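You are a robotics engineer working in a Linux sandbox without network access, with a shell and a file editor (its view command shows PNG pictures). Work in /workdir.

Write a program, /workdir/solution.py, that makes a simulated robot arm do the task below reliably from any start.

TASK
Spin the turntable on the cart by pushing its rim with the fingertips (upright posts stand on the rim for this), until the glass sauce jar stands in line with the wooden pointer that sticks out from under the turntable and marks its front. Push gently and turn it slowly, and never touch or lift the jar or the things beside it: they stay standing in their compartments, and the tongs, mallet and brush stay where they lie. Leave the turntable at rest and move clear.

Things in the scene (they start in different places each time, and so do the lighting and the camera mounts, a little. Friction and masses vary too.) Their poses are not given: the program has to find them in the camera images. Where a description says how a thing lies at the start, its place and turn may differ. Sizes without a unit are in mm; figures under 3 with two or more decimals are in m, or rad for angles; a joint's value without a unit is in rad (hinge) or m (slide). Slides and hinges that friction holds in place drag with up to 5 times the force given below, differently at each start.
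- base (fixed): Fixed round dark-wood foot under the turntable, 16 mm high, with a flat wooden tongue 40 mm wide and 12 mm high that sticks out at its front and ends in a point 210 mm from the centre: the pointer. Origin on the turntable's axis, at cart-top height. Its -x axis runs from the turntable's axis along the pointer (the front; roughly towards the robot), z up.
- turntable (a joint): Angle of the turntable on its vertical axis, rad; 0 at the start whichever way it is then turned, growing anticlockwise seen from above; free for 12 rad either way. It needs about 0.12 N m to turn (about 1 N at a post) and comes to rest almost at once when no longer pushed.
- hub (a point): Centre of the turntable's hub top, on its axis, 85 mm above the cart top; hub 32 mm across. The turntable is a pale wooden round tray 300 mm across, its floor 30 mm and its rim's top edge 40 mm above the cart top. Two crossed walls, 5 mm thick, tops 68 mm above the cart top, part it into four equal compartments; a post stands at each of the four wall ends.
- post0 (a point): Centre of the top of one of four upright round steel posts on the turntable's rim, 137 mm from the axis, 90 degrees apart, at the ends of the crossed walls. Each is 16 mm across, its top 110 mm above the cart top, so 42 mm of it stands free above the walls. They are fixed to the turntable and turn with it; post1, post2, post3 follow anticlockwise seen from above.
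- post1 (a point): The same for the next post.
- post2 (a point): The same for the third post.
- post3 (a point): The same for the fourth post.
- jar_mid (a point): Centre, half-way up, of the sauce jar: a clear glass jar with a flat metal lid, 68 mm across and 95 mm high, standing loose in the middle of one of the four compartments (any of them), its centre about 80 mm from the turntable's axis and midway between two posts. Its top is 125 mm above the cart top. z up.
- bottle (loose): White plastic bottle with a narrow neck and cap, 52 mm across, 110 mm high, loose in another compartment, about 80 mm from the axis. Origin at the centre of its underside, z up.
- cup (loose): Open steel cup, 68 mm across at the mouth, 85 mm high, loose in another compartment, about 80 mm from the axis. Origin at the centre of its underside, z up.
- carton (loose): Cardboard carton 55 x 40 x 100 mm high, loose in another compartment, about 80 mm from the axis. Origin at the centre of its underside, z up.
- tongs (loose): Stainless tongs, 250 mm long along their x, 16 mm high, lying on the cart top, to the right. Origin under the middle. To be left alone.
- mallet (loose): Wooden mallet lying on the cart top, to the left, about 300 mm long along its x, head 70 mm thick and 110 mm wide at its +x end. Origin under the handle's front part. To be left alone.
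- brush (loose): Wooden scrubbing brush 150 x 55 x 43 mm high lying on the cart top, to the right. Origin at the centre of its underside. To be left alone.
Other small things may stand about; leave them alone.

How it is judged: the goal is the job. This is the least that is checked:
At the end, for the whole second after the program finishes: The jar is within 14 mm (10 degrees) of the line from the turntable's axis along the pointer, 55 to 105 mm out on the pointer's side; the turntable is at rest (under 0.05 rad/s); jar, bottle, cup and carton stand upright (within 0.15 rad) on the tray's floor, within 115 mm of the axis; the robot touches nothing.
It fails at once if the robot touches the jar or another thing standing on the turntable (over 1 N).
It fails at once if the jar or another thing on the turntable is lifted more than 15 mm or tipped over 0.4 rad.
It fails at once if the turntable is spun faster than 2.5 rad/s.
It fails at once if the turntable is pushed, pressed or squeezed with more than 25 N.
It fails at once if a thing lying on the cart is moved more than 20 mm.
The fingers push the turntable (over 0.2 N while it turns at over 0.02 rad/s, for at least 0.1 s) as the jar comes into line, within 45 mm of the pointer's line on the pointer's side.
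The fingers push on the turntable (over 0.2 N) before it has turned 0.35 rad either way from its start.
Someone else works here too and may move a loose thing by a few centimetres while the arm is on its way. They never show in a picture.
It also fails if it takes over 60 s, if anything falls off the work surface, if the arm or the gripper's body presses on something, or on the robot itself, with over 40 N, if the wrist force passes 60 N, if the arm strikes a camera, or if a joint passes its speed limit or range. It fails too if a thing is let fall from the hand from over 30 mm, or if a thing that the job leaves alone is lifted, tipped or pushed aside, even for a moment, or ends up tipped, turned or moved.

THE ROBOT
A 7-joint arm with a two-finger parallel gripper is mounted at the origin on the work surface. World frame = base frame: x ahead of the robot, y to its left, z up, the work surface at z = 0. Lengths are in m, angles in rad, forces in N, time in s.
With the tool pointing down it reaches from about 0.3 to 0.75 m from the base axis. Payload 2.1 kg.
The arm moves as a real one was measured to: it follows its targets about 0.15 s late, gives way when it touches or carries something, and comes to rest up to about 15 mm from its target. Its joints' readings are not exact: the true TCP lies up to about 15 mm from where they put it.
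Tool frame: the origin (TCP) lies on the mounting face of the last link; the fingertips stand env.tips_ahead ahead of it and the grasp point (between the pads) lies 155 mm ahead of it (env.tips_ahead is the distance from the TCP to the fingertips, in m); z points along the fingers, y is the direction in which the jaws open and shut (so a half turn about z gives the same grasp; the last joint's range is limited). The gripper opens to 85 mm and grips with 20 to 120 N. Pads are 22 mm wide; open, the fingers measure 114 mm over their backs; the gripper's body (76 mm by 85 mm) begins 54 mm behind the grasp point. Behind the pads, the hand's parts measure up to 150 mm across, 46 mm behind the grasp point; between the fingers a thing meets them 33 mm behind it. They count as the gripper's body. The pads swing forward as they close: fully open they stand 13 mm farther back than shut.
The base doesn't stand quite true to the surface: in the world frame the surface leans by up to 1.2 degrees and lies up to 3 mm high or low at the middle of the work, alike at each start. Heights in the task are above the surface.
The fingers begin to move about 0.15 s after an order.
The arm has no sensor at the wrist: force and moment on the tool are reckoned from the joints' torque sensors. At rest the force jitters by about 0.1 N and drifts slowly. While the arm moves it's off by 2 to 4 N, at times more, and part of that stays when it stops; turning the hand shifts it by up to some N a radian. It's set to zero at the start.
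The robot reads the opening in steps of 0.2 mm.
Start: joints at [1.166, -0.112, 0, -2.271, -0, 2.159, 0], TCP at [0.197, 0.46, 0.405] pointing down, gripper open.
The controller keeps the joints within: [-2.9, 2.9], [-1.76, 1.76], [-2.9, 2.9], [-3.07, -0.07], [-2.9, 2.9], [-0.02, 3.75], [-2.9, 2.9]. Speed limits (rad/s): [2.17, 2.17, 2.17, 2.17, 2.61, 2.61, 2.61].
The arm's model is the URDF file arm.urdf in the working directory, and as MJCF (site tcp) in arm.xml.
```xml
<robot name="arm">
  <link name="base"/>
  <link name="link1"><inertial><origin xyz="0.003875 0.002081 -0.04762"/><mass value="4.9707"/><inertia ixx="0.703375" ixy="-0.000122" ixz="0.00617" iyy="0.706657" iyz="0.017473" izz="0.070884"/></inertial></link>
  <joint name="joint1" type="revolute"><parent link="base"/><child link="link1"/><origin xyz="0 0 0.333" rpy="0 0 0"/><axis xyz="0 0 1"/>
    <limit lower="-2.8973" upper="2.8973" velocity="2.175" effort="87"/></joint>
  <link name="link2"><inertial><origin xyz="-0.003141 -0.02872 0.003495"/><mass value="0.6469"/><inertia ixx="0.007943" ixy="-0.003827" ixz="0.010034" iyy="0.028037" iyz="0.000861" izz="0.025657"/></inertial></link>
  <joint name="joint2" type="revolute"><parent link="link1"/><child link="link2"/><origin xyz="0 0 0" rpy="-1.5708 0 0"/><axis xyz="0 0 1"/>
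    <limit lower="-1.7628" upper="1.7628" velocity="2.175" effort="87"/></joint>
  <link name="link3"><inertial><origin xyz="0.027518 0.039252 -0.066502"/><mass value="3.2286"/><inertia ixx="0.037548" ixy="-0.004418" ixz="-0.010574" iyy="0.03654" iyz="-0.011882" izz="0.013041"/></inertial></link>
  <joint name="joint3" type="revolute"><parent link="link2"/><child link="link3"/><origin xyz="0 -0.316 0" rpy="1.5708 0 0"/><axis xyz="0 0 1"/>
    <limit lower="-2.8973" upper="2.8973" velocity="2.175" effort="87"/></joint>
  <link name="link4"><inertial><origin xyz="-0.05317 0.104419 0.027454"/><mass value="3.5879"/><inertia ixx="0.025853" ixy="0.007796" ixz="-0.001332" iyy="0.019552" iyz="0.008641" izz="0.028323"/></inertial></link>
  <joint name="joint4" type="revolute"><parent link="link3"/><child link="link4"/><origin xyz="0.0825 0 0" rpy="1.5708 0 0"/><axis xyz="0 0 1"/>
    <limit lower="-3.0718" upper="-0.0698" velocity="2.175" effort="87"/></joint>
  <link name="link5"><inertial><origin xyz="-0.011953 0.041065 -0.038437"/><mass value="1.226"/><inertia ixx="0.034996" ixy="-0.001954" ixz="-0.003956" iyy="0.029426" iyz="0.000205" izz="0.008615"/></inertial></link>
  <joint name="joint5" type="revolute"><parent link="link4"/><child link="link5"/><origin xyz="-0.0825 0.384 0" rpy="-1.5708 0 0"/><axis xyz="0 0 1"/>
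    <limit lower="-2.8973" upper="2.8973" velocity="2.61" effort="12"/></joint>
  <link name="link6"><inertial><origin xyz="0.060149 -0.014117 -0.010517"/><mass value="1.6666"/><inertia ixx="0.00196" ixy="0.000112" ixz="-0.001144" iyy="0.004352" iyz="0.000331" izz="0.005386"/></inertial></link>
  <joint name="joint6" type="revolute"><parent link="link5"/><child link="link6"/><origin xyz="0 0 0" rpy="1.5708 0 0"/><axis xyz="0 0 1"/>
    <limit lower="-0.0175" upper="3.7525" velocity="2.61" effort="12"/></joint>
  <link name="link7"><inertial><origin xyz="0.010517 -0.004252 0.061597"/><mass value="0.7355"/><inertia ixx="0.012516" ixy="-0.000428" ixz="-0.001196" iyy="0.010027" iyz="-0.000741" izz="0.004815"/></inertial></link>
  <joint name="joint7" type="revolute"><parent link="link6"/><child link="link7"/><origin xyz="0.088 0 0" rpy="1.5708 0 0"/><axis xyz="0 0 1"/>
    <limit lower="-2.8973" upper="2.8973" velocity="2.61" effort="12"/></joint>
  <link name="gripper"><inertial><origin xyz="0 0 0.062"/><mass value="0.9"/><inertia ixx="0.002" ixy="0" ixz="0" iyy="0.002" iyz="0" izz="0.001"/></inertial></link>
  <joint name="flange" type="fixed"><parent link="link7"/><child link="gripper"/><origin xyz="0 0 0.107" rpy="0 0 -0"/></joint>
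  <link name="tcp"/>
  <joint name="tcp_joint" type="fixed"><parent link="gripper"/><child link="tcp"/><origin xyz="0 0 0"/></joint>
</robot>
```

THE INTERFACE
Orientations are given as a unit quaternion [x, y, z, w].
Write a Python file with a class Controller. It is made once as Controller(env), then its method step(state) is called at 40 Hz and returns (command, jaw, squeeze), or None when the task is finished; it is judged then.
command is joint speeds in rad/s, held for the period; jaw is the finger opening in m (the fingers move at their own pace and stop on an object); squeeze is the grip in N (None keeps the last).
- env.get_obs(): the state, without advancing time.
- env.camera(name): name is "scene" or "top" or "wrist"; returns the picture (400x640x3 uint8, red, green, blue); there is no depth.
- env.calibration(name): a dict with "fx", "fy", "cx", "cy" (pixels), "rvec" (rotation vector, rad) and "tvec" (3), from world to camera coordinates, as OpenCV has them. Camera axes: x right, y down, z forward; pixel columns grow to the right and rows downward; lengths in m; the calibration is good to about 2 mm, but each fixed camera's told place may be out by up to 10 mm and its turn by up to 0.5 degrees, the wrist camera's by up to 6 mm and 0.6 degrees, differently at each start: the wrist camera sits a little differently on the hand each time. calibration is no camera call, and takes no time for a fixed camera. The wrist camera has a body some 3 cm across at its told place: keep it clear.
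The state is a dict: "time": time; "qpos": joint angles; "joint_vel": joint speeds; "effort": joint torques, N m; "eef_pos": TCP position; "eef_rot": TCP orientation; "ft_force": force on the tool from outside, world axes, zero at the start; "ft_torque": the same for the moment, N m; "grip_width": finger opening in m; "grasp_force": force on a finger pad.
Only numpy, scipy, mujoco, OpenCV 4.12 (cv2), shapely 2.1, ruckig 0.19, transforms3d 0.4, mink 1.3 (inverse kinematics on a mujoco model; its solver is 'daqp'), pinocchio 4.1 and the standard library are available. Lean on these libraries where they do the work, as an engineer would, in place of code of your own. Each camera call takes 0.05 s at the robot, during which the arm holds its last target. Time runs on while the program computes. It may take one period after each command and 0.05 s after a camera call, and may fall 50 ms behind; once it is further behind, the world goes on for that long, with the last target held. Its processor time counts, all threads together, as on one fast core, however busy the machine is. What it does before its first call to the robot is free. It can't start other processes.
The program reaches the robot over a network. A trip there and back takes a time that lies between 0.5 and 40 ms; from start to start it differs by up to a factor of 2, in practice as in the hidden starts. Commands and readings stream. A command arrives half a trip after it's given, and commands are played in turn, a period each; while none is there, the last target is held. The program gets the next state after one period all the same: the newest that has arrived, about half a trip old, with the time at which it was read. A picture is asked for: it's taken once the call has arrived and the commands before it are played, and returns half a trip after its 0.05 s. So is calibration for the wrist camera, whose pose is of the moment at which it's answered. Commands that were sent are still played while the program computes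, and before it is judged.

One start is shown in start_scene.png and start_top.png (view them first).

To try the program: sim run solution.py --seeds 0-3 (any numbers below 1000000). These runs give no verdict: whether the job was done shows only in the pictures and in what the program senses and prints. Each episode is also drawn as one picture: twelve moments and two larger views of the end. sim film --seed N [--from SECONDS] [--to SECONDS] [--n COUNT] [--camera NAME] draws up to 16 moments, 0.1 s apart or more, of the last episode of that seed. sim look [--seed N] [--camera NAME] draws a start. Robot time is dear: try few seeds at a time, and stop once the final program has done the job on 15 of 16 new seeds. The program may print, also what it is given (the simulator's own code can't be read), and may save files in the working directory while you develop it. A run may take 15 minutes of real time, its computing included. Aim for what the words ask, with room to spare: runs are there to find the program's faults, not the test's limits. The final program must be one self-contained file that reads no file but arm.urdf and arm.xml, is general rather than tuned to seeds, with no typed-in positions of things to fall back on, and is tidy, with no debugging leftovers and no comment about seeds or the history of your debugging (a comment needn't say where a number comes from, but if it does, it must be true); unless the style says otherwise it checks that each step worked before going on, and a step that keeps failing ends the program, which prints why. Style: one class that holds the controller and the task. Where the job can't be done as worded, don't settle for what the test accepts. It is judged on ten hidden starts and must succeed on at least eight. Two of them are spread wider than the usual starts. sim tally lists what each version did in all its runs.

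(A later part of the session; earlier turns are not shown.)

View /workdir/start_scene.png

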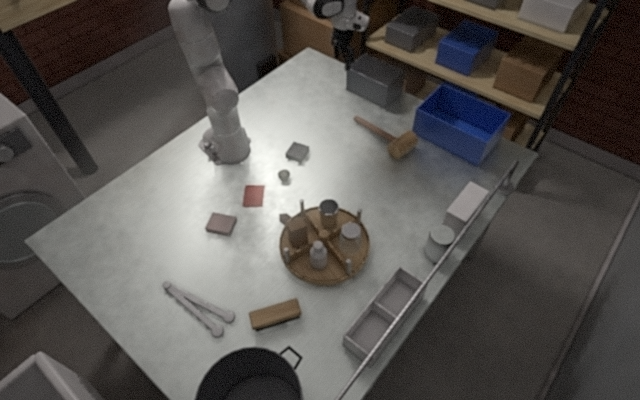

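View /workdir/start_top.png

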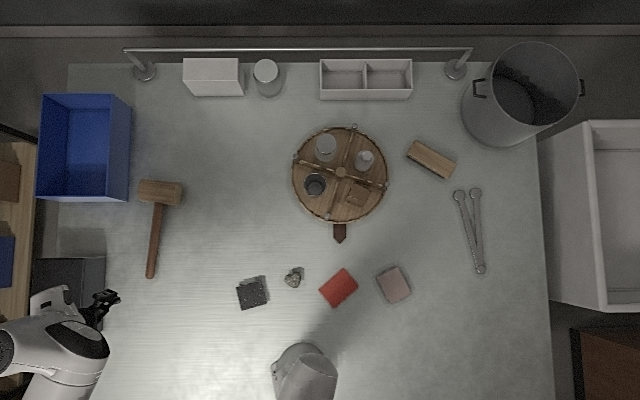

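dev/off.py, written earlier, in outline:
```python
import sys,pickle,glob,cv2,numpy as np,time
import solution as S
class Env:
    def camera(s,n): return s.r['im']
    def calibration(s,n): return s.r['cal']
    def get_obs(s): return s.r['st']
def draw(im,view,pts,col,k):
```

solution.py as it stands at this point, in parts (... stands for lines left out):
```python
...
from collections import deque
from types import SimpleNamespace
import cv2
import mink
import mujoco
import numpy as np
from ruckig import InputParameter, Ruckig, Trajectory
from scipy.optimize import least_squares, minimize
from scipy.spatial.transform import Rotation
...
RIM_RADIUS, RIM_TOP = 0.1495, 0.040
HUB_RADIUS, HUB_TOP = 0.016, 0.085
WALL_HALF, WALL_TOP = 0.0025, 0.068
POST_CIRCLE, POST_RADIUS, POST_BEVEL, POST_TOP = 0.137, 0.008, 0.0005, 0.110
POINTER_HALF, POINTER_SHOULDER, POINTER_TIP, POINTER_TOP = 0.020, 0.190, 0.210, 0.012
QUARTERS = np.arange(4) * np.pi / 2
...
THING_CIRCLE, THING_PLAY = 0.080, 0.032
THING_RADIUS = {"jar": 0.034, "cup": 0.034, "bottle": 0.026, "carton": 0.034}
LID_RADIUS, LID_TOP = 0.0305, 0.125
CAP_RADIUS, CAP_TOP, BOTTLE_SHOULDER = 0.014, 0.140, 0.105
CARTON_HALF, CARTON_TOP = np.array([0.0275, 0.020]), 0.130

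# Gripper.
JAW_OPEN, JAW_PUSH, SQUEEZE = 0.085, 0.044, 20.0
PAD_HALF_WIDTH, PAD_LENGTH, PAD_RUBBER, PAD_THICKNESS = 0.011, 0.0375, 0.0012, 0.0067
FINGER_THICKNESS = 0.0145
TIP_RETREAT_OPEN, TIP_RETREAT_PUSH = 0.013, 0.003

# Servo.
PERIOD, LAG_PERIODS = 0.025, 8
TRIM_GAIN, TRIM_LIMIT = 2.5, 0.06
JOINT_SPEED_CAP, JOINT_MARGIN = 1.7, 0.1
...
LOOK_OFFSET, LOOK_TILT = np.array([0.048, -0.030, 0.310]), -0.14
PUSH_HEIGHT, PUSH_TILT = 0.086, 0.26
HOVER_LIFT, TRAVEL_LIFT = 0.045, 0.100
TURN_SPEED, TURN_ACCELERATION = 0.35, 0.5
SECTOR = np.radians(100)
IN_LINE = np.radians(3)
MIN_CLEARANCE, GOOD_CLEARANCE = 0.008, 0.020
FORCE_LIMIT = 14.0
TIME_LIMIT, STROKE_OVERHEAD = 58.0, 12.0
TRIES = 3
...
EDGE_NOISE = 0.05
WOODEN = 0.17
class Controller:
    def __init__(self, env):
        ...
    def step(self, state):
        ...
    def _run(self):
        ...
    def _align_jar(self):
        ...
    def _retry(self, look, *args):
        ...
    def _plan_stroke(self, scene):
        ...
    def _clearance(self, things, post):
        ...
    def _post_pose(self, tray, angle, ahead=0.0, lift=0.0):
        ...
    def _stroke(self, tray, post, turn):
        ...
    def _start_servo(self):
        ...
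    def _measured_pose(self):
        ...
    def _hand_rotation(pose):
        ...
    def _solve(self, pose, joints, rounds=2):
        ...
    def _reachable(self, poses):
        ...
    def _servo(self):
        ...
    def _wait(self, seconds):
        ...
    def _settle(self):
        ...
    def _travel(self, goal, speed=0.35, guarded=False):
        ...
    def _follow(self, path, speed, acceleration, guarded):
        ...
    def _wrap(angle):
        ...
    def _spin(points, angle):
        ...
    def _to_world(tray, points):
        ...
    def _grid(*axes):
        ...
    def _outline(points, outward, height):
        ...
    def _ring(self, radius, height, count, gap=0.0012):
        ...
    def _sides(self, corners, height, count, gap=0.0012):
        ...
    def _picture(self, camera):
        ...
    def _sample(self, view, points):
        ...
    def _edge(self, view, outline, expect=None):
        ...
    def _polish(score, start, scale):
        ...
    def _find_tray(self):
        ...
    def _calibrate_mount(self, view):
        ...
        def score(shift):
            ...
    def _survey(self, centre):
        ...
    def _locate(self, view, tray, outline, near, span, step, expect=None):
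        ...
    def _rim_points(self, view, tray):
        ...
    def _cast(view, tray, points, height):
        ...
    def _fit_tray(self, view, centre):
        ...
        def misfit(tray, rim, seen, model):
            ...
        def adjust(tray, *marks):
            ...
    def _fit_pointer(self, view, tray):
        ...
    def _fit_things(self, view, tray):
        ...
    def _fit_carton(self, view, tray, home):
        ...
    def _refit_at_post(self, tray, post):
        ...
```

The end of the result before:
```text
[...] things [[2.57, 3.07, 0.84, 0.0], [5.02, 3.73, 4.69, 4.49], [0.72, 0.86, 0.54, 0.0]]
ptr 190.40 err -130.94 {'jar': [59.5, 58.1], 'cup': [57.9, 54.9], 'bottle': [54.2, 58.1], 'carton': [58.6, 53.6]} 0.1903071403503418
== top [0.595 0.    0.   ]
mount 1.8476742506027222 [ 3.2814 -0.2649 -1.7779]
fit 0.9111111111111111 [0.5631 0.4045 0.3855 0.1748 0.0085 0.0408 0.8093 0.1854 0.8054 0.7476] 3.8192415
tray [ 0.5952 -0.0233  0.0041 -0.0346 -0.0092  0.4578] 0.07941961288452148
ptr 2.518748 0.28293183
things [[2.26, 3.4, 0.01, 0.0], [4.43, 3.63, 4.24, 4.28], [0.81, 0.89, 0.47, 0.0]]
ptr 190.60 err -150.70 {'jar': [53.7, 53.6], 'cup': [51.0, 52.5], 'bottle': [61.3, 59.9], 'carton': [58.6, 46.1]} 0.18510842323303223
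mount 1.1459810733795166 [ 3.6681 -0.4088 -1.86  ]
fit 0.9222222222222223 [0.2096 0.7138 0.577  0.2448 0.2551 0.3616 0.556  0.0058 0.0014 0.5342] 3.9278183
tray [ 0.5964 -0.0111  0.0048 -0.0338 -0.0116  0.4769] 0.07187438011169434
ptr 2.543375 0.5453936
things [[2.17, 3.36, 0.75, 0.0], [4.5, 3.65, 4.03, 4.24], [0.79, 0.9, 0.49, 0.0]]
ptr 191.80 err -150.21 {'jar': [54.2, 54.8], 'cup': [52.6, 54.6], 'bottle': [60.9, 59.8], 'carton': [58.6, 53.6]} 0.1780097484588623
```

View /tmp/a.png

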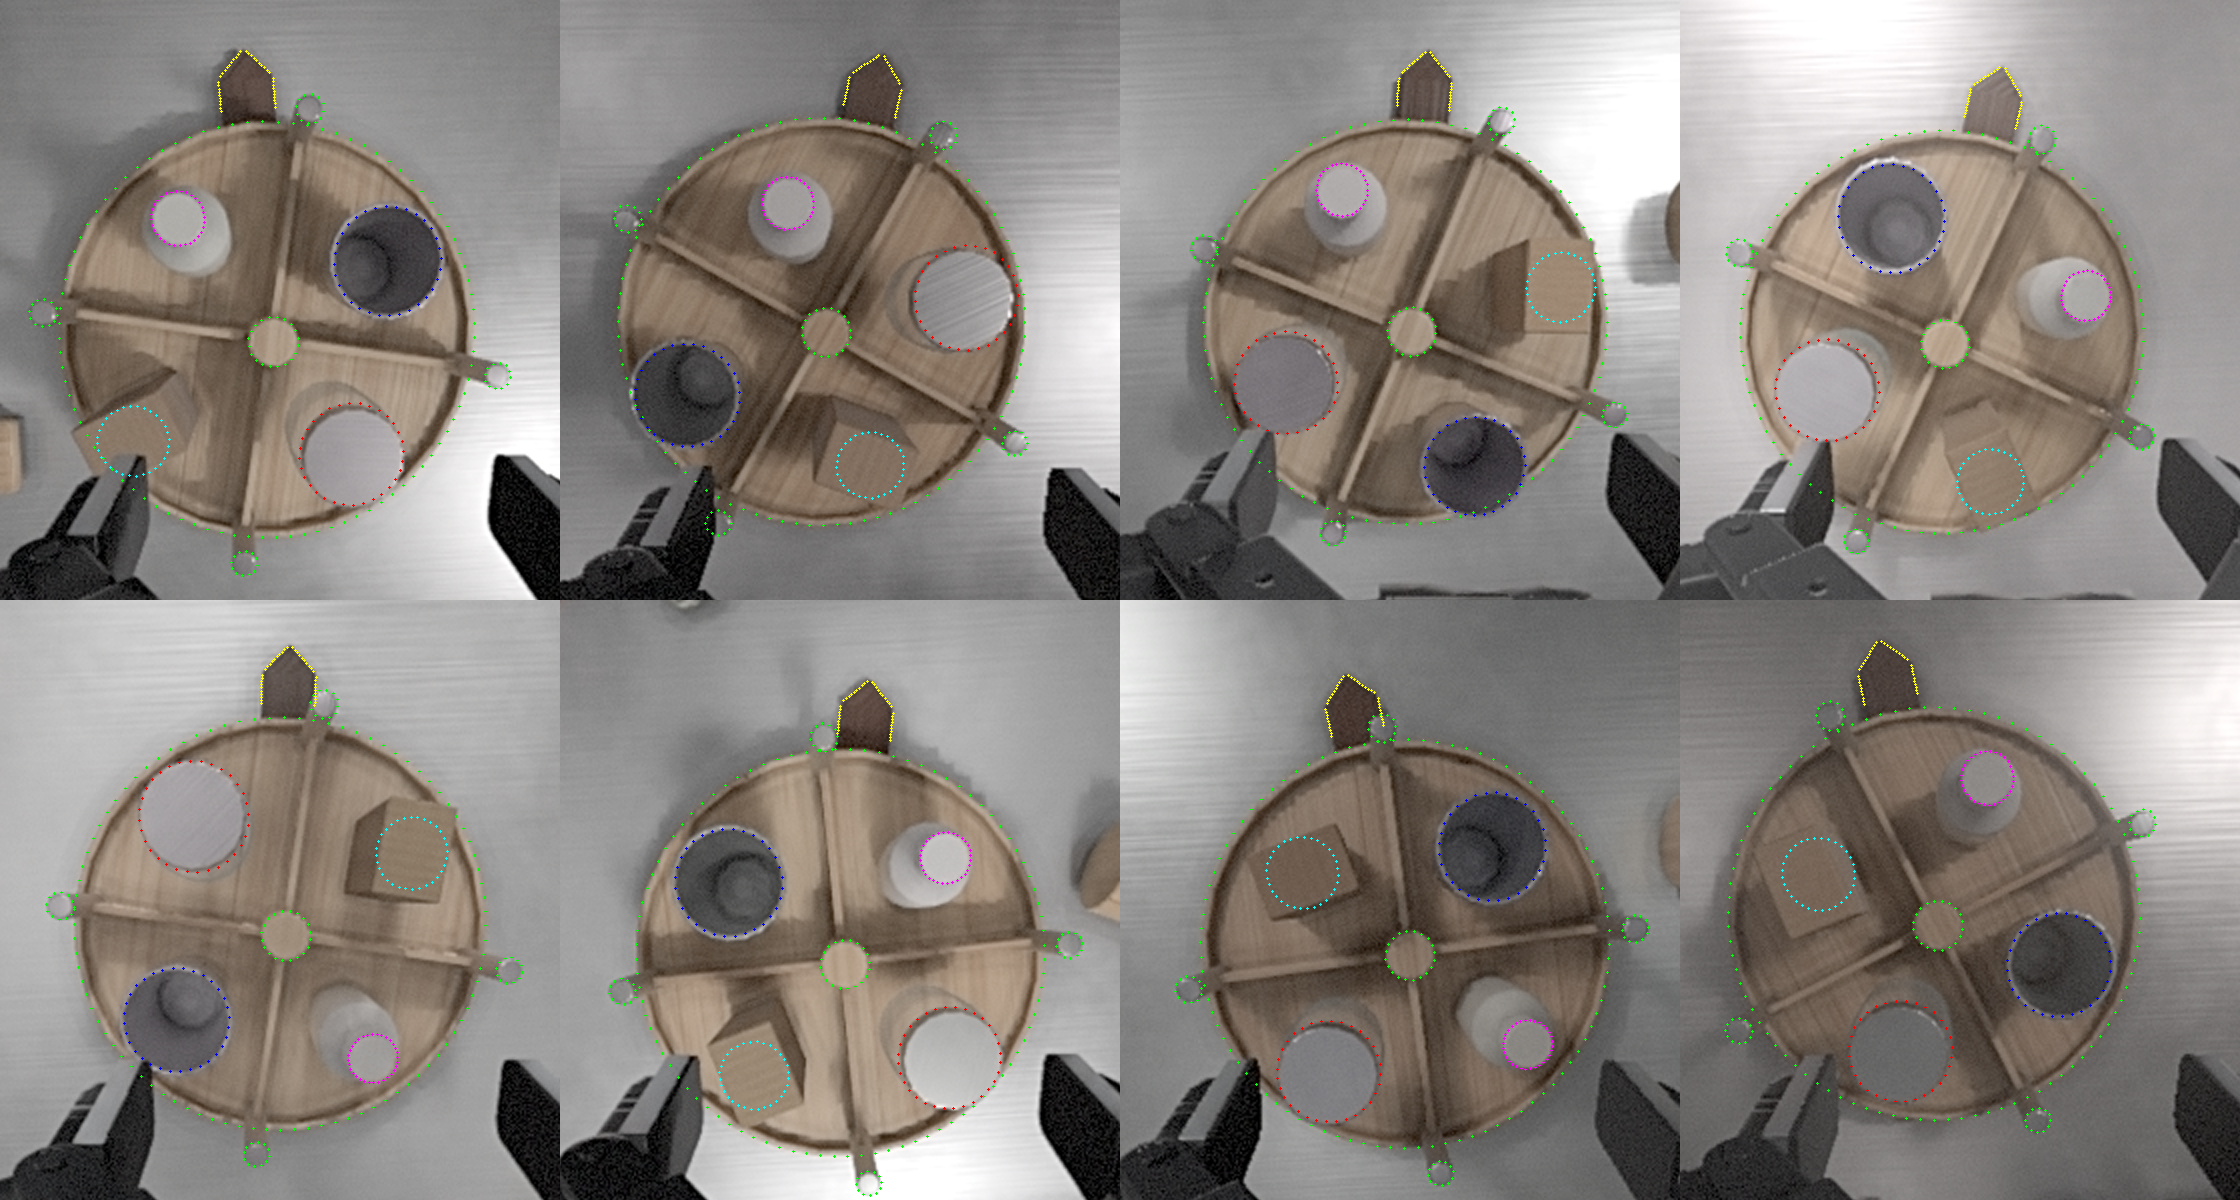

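```bash
cd /workdir; cat > dev/pad.py <<'E'
import sys; sys.path.insert(0,'dev')
from off import *
from scipy.spatial.transform import Rotation as R
L=[]; S.DBG=lambda *a: L.append(a)
V=[]
for f in sorted(glob.glob('data/r_*'))[:8]:
    rec,log=pickle.load(open(f,'rb')); V+=[(rec[0],rec[1]),(rec[0],rec[2])]
e=Env(); c=S.Controller(e)
def ev(show=False):
    L.clear(); out=[]
    for _,r in V:
        e.r=r; v=c._picture('wrist'); m=c._calibrate_mount(v)
        if show:
            v.origin+=m; st=r['st']; tip=.1734-S.TIP_RETREAT_OPEN; root=tip-S.PAD_LENGTH; n,fa=st['grip_width']/2+np.array([S.PAD_RUBBER,S.PAD_THICKNESS])
            fl=c._sides([(fa,tip),(n,tip),(n,root),(fa,root),(fa,tip)],-.011,6)[...,[2,0,1]]; fl=np.concatenate([fl,fl*[1,-1,1]])@R.from_quat(st['eef_rot']).as_matrix().T+st['eef_pos']
            im=cv2.resize((255*(r['im'][...,::-1]/255.)**.6).astype('u1'),None,fx=3,fy=3,interpolation=cv2.INTER_CUBIC); draw(im,v,fl,(0,0,255),3)
            out.append(np.hstack([im[690:930,570:830],im[690:930,1240:1500]]))
    if show: cv2.imwrite('/tmp/a.png',np.vstack([np.hstack(out[i:i+4]) for i in range(0,16,4)]))
    m=np.array([l[2] for l in L]); return np.mean([l[1] for l in L]).round(3),np.min([l[1] for l in L]).round(2),m.mean(0),np.abs(m[::2]-m[1::2]).max(0)
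print(ev(True))
for n,vals in dict(PAD_RUBBER=[.0007,.0012,.0017,.0022],PAD_THICKNESS=[.0067,.0072,.0077,.0082],PAD_LENGTH=[.034,.036,.0375,.039]).items():
    rs=[]
    for x in vals: setattr(S,n,x); rs.append(ev()); print(n,x,rs[-1])
    setattr(S,n,vals[int(np.argmax([r[0] for r in rs]))])
for rad in (.028,.0285,.029,.0295,.03,.0305):
    S.LID_RADIUS=rad; o=[];pl=[]
    for t,r in V:
        e.r=t; cen=c._find_tray(); e.r=r; L.clear(); sc=c._survey(cen); o.append(L[-1][1][0]); pl.append(sc.error)
    pl=np.degrees(pl); print(rad,np.mean(o,0),np.min(o,0),np.max(o,0),np.abs(pl[::2]-pl[1::2]).max())
E
python dev/pad.py
```

View /tmp/a.png

```text
(np.float64(1.684), np.float64(1.15), array([ 1.6214, -1.0189, -1.0395]), array([1.7451, 2.5378, 8.7954]))
PAD_RUBBER 0.0007 (np.float64(1.437), np.float64(0.89), array([ 1.5589, -1.211 , -1.5929]), array([2.5166, 2.4821, 8.7448]))
PAD_RUBBER 0.0012 (np.float64(1.684), np.float64(1.15), array([ 1.6214, -1.0189, -1.0395]), array([1.7451, 2.5378, 8.7954]))
PAD_RUBBER 0.0017 (np.float64(1.801), np.float64(1.24), array([ 1.4965, -0.7417,  0.0007]), array([0.7107, 0.4811, 2.1126]))
PAD_RUBBER 0.0022 (np.float64(1.738), np.float64(1.06), array([ 1.2931, -0.8527,  0.3745]), array([4.7639, 1.6124, 8.9566]))
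PAD_THICKNESS 0.0067 (np.float64(1.801), np.float64(1.24), array([ 1.4965, -0.7417,  0.0007]), array([0.7107, 0.4811, 2.1126]))
PAD_THICKNESS 0.0072 (np.float64(1.765), np.float64(1.12), array([ 1.557 , -0.4789,  0.3385]), array([0.913 , 0.5112, 1.4985]))
PAD_THICKNESS 0.0077 (np.float64(1.634), np.float64(0.96), array([ 1.6924, -0.3172,  0.9945]), array([0.9168, 0.6577, 2.4685]))
Traceback (most recent call last):
  File "/workdir/dev/pad.py", line 23, in <module>
    for x in vals: setattr(S,n,x); rs.append(ev()); print(n,x,rs[-1])
                                             ~~^^
  File "/workdir/dev/pad.py", line 12, in ev
    e.r=r; v=c._picture('wrist'); m=c._calibrate_mount(v)
                                    ~~~~~~~~~~~~~~~~~~^^^
  File "/workdir/solution.py", line 406, in _calibrate_mount
    raise RuntimeError("the wrist camera does not show the pads")
RuntimeError: the wrist camera does not show the pads
```

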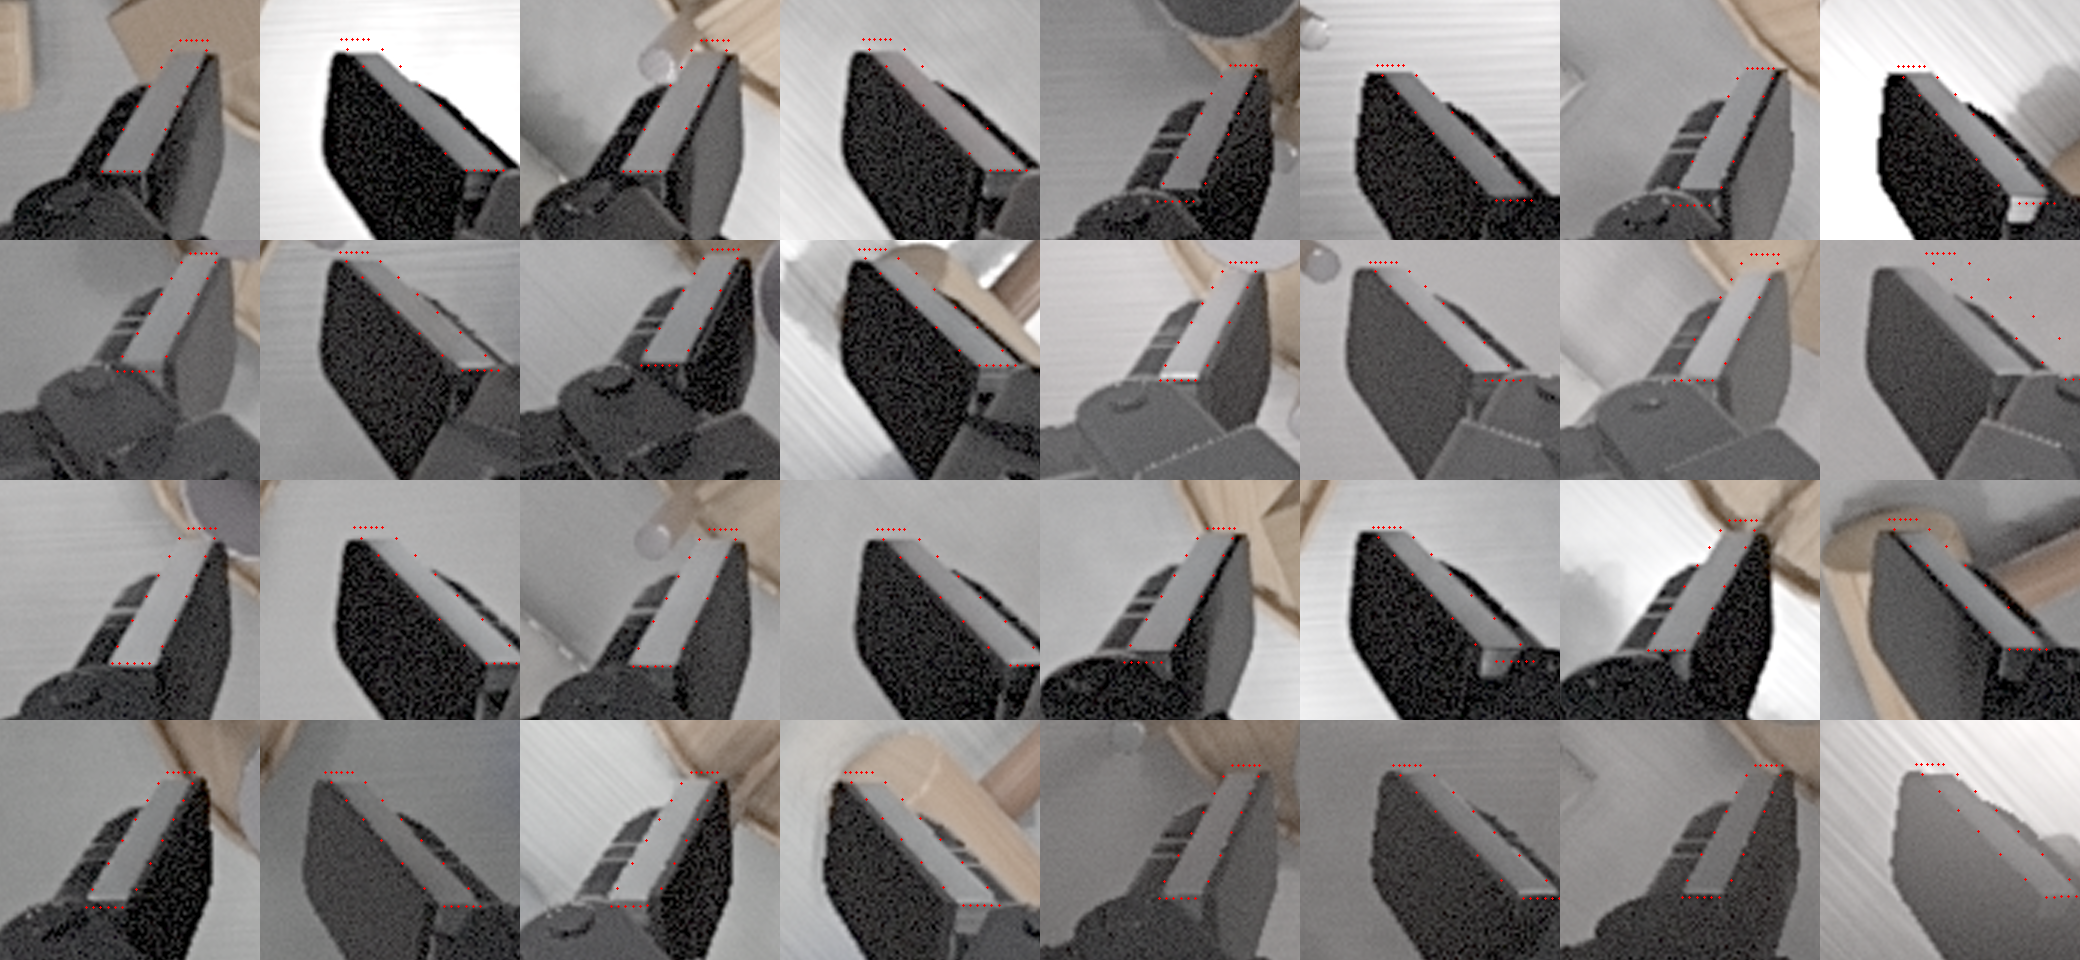

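```bash
cd /workdir; python - <<'E'
s=open('solution.py').read()
s=s.replace("0.011, 0.0375, 0.0012, 0.0067","0.011, 0.033, 0.0017, 0.0069")
open('solution.py','w').write(s)
s=open('dev/pad.py').read()
s=s.replace("dict(PAD_RUBBER=[.0007,.0012,.0017,.0022],PAD_THICKNESS=[.0067,.0072,.0077,.0082],PAD_LENGTH=[.034,.036,.0375,.039])","dict(PAD_LENGTH=[.031,.032,.033,.034,.035],TIP_RETREAT_OPEN=[.013,.015,.017,.019],PAD_RUBBER=[.0012,.0015,.0018,.0021],PAD_THICKNESS=[.0065,.0068,.0071,.0074])")
s=s.replace("for rad in","print(ev(True))\nfor rad in")
open('dev/pad.py','w').write(s)
E
python dev/pad.py
```

View /tmp/a.png

```text
(np.float64(1.945), np.float64(1.1), array([ 1.5428,  0.2851, -3.8865]), array([0.5588, 0.7561, 3.3378]))
PAD_LENGTH 0.031 (np.float64(1.843), np.float64(1.11), array([ 1.8045,  1.0003, -4.9616]), array([4.7202, 2.4601, 7.252 ]))
PAD_LENGTH 0.032 (np.float64(1.923), np.float64(1.05), array([ 1.4325,  0.7199, -4.7336]), array([0.5126, 1.1729, 2.4579]))
PAD_LENGTH 0.033 (np.float64(1.945), np.float64(1.1), array([ 1.5428,  0.2851, -3.8865]), array([0.5588, 0.7561, 3.3378]))
PAD_LENGTH 0.034 (np.float64(2.029), np.float64(1.34), array([ 1.5331,  0.1207, -2.7207]), array([0.7302, 0.8841, 0.9081]))
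PAD_LENGTH 0.035 (np.float64(2.01), np.float64(1.3), array([ 1.5659, -0.1278, -1.7528]), array([0.896 , 1.0497, 1.0878]))
TIP_RETREAT_OPEN 0.013 (np.float64(2.029), np.float64(1.34), array([ 1.5331,  0.1207, -2.7207]), array([0.7302, 0.8841, 0.9081]))
TIP_RETREAT_OPEN 0.015 (np.float64(2.011), np.float64(1.02), array([ 1.4864, -0.3827, -0.6471]), array([0.8274, 0.7627, 2.3005]))
TIP_RETREAT_OPEN 0.017 (np.float64(1.998), np.float64(1.34), array([ 1.7037, -1.0946,  0.6954]), array([2.6607, 2.103 , 7.0333]))
TIP_RETREAT_OPEN 0.019 (np.float64(1.939), np.float64(1.21), array([ 2.0345, -1.938 ,  1.5957]), array([2.9812, 2.3219, 8.3324]))
PAD_RUBBER 0.0012 (np.float64(1.86), np.float64(1.14), array([ 1.4468,  0.0079, -3.2186]), array([0.7891, 0.9692, 1.5398]))
PAD_RUBBER 0.0015 (np.float64(1.972), np.float64(1.27), array([ 1.514 ,  0.0613, -2.9187]), array([0.7693, 0.9259, 0.9761]))
PAD_RUBBER 0.0018 (np.float64(2.008), np.float64(1.36), array([ 1.6361,  0.0528, -3.0086]), array([1.1821, 1.4409, 4.9572]))
PAD_RUBBER 0.0021 (np.float64(2.016), np.float64(1.01), array([ 1.6974,  0.1438, -2.671 ]), array([1.8741, 2.101 , 6.1951]))
PAD_THICKNESS 0.0065 (np.float64(2.0), np.float64(1.34), array([ 1.6805, -0.0163, -3.1007]), array([0.9641, 1.575 , 5.2901]))
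PAD_THICKNESS 0.0068 (np.float64(2.037), np.float64(1.38), array([ 1.6999,  0.0994, -2.8355]), array([1.2317, 1.5741, 5.1524]))
PAD_THICKNESS 0.0071 (np.float64(2.003), np.float64(1.01), array([ 1.7355,  0.1917, -2.4897]), array([2.1047, 2.2138, 7.7932]))
PAD_THICKNESS 0.0074 (np.float64(1.989), np.float64(1.0), array([ 1.6017,  0.4326, -1.6071]), array([0.9081, 0.8496, 2.4061]))
(np.float64(2.037), np.float64(1.38), array([ 1.6999,  0.0994, -2.8355]), array([1.2317, 1.5741, 5.1524]))
0.028 [2.6444 2.9656 1.1144 0.    ] [1.97 2.12 0.83 0.  ] [3.36 3.49 1.39 0.  ] 0.8708115430776502
0.0285 [2.7556 3.5431 1.0494 0.    ] [1.96 2.4  0.78 0.  ] [3.6  4.05 1.33 0.  ] 0.722724001536676
0.029 [2.7412 3.8931 0.9544 0.    ] [2.15 2.78 0.01 0.  ] [3.64 4.45 1.27 0.  ] 0.954712840362447
0.0295 [2.6337 4.0062 0.9275 0.    ] [2.22 2.92 0.   0.  ] [3.47 4.62 1.2  0.  ] 1.1331269779193747
0.03 [2.4581 3.9381 0.895  0.    ] [2.03 2.84 0.   0.  ] [2.99 4.64 1.14 0.  ] 0.8641161213008104
0.0305 [2.3719 3.655  0.855  0.    ] [1.99 2.76 0.01 0.  ] [2.79 4.44 1.11 0.  ] 0.8276032815328449
```

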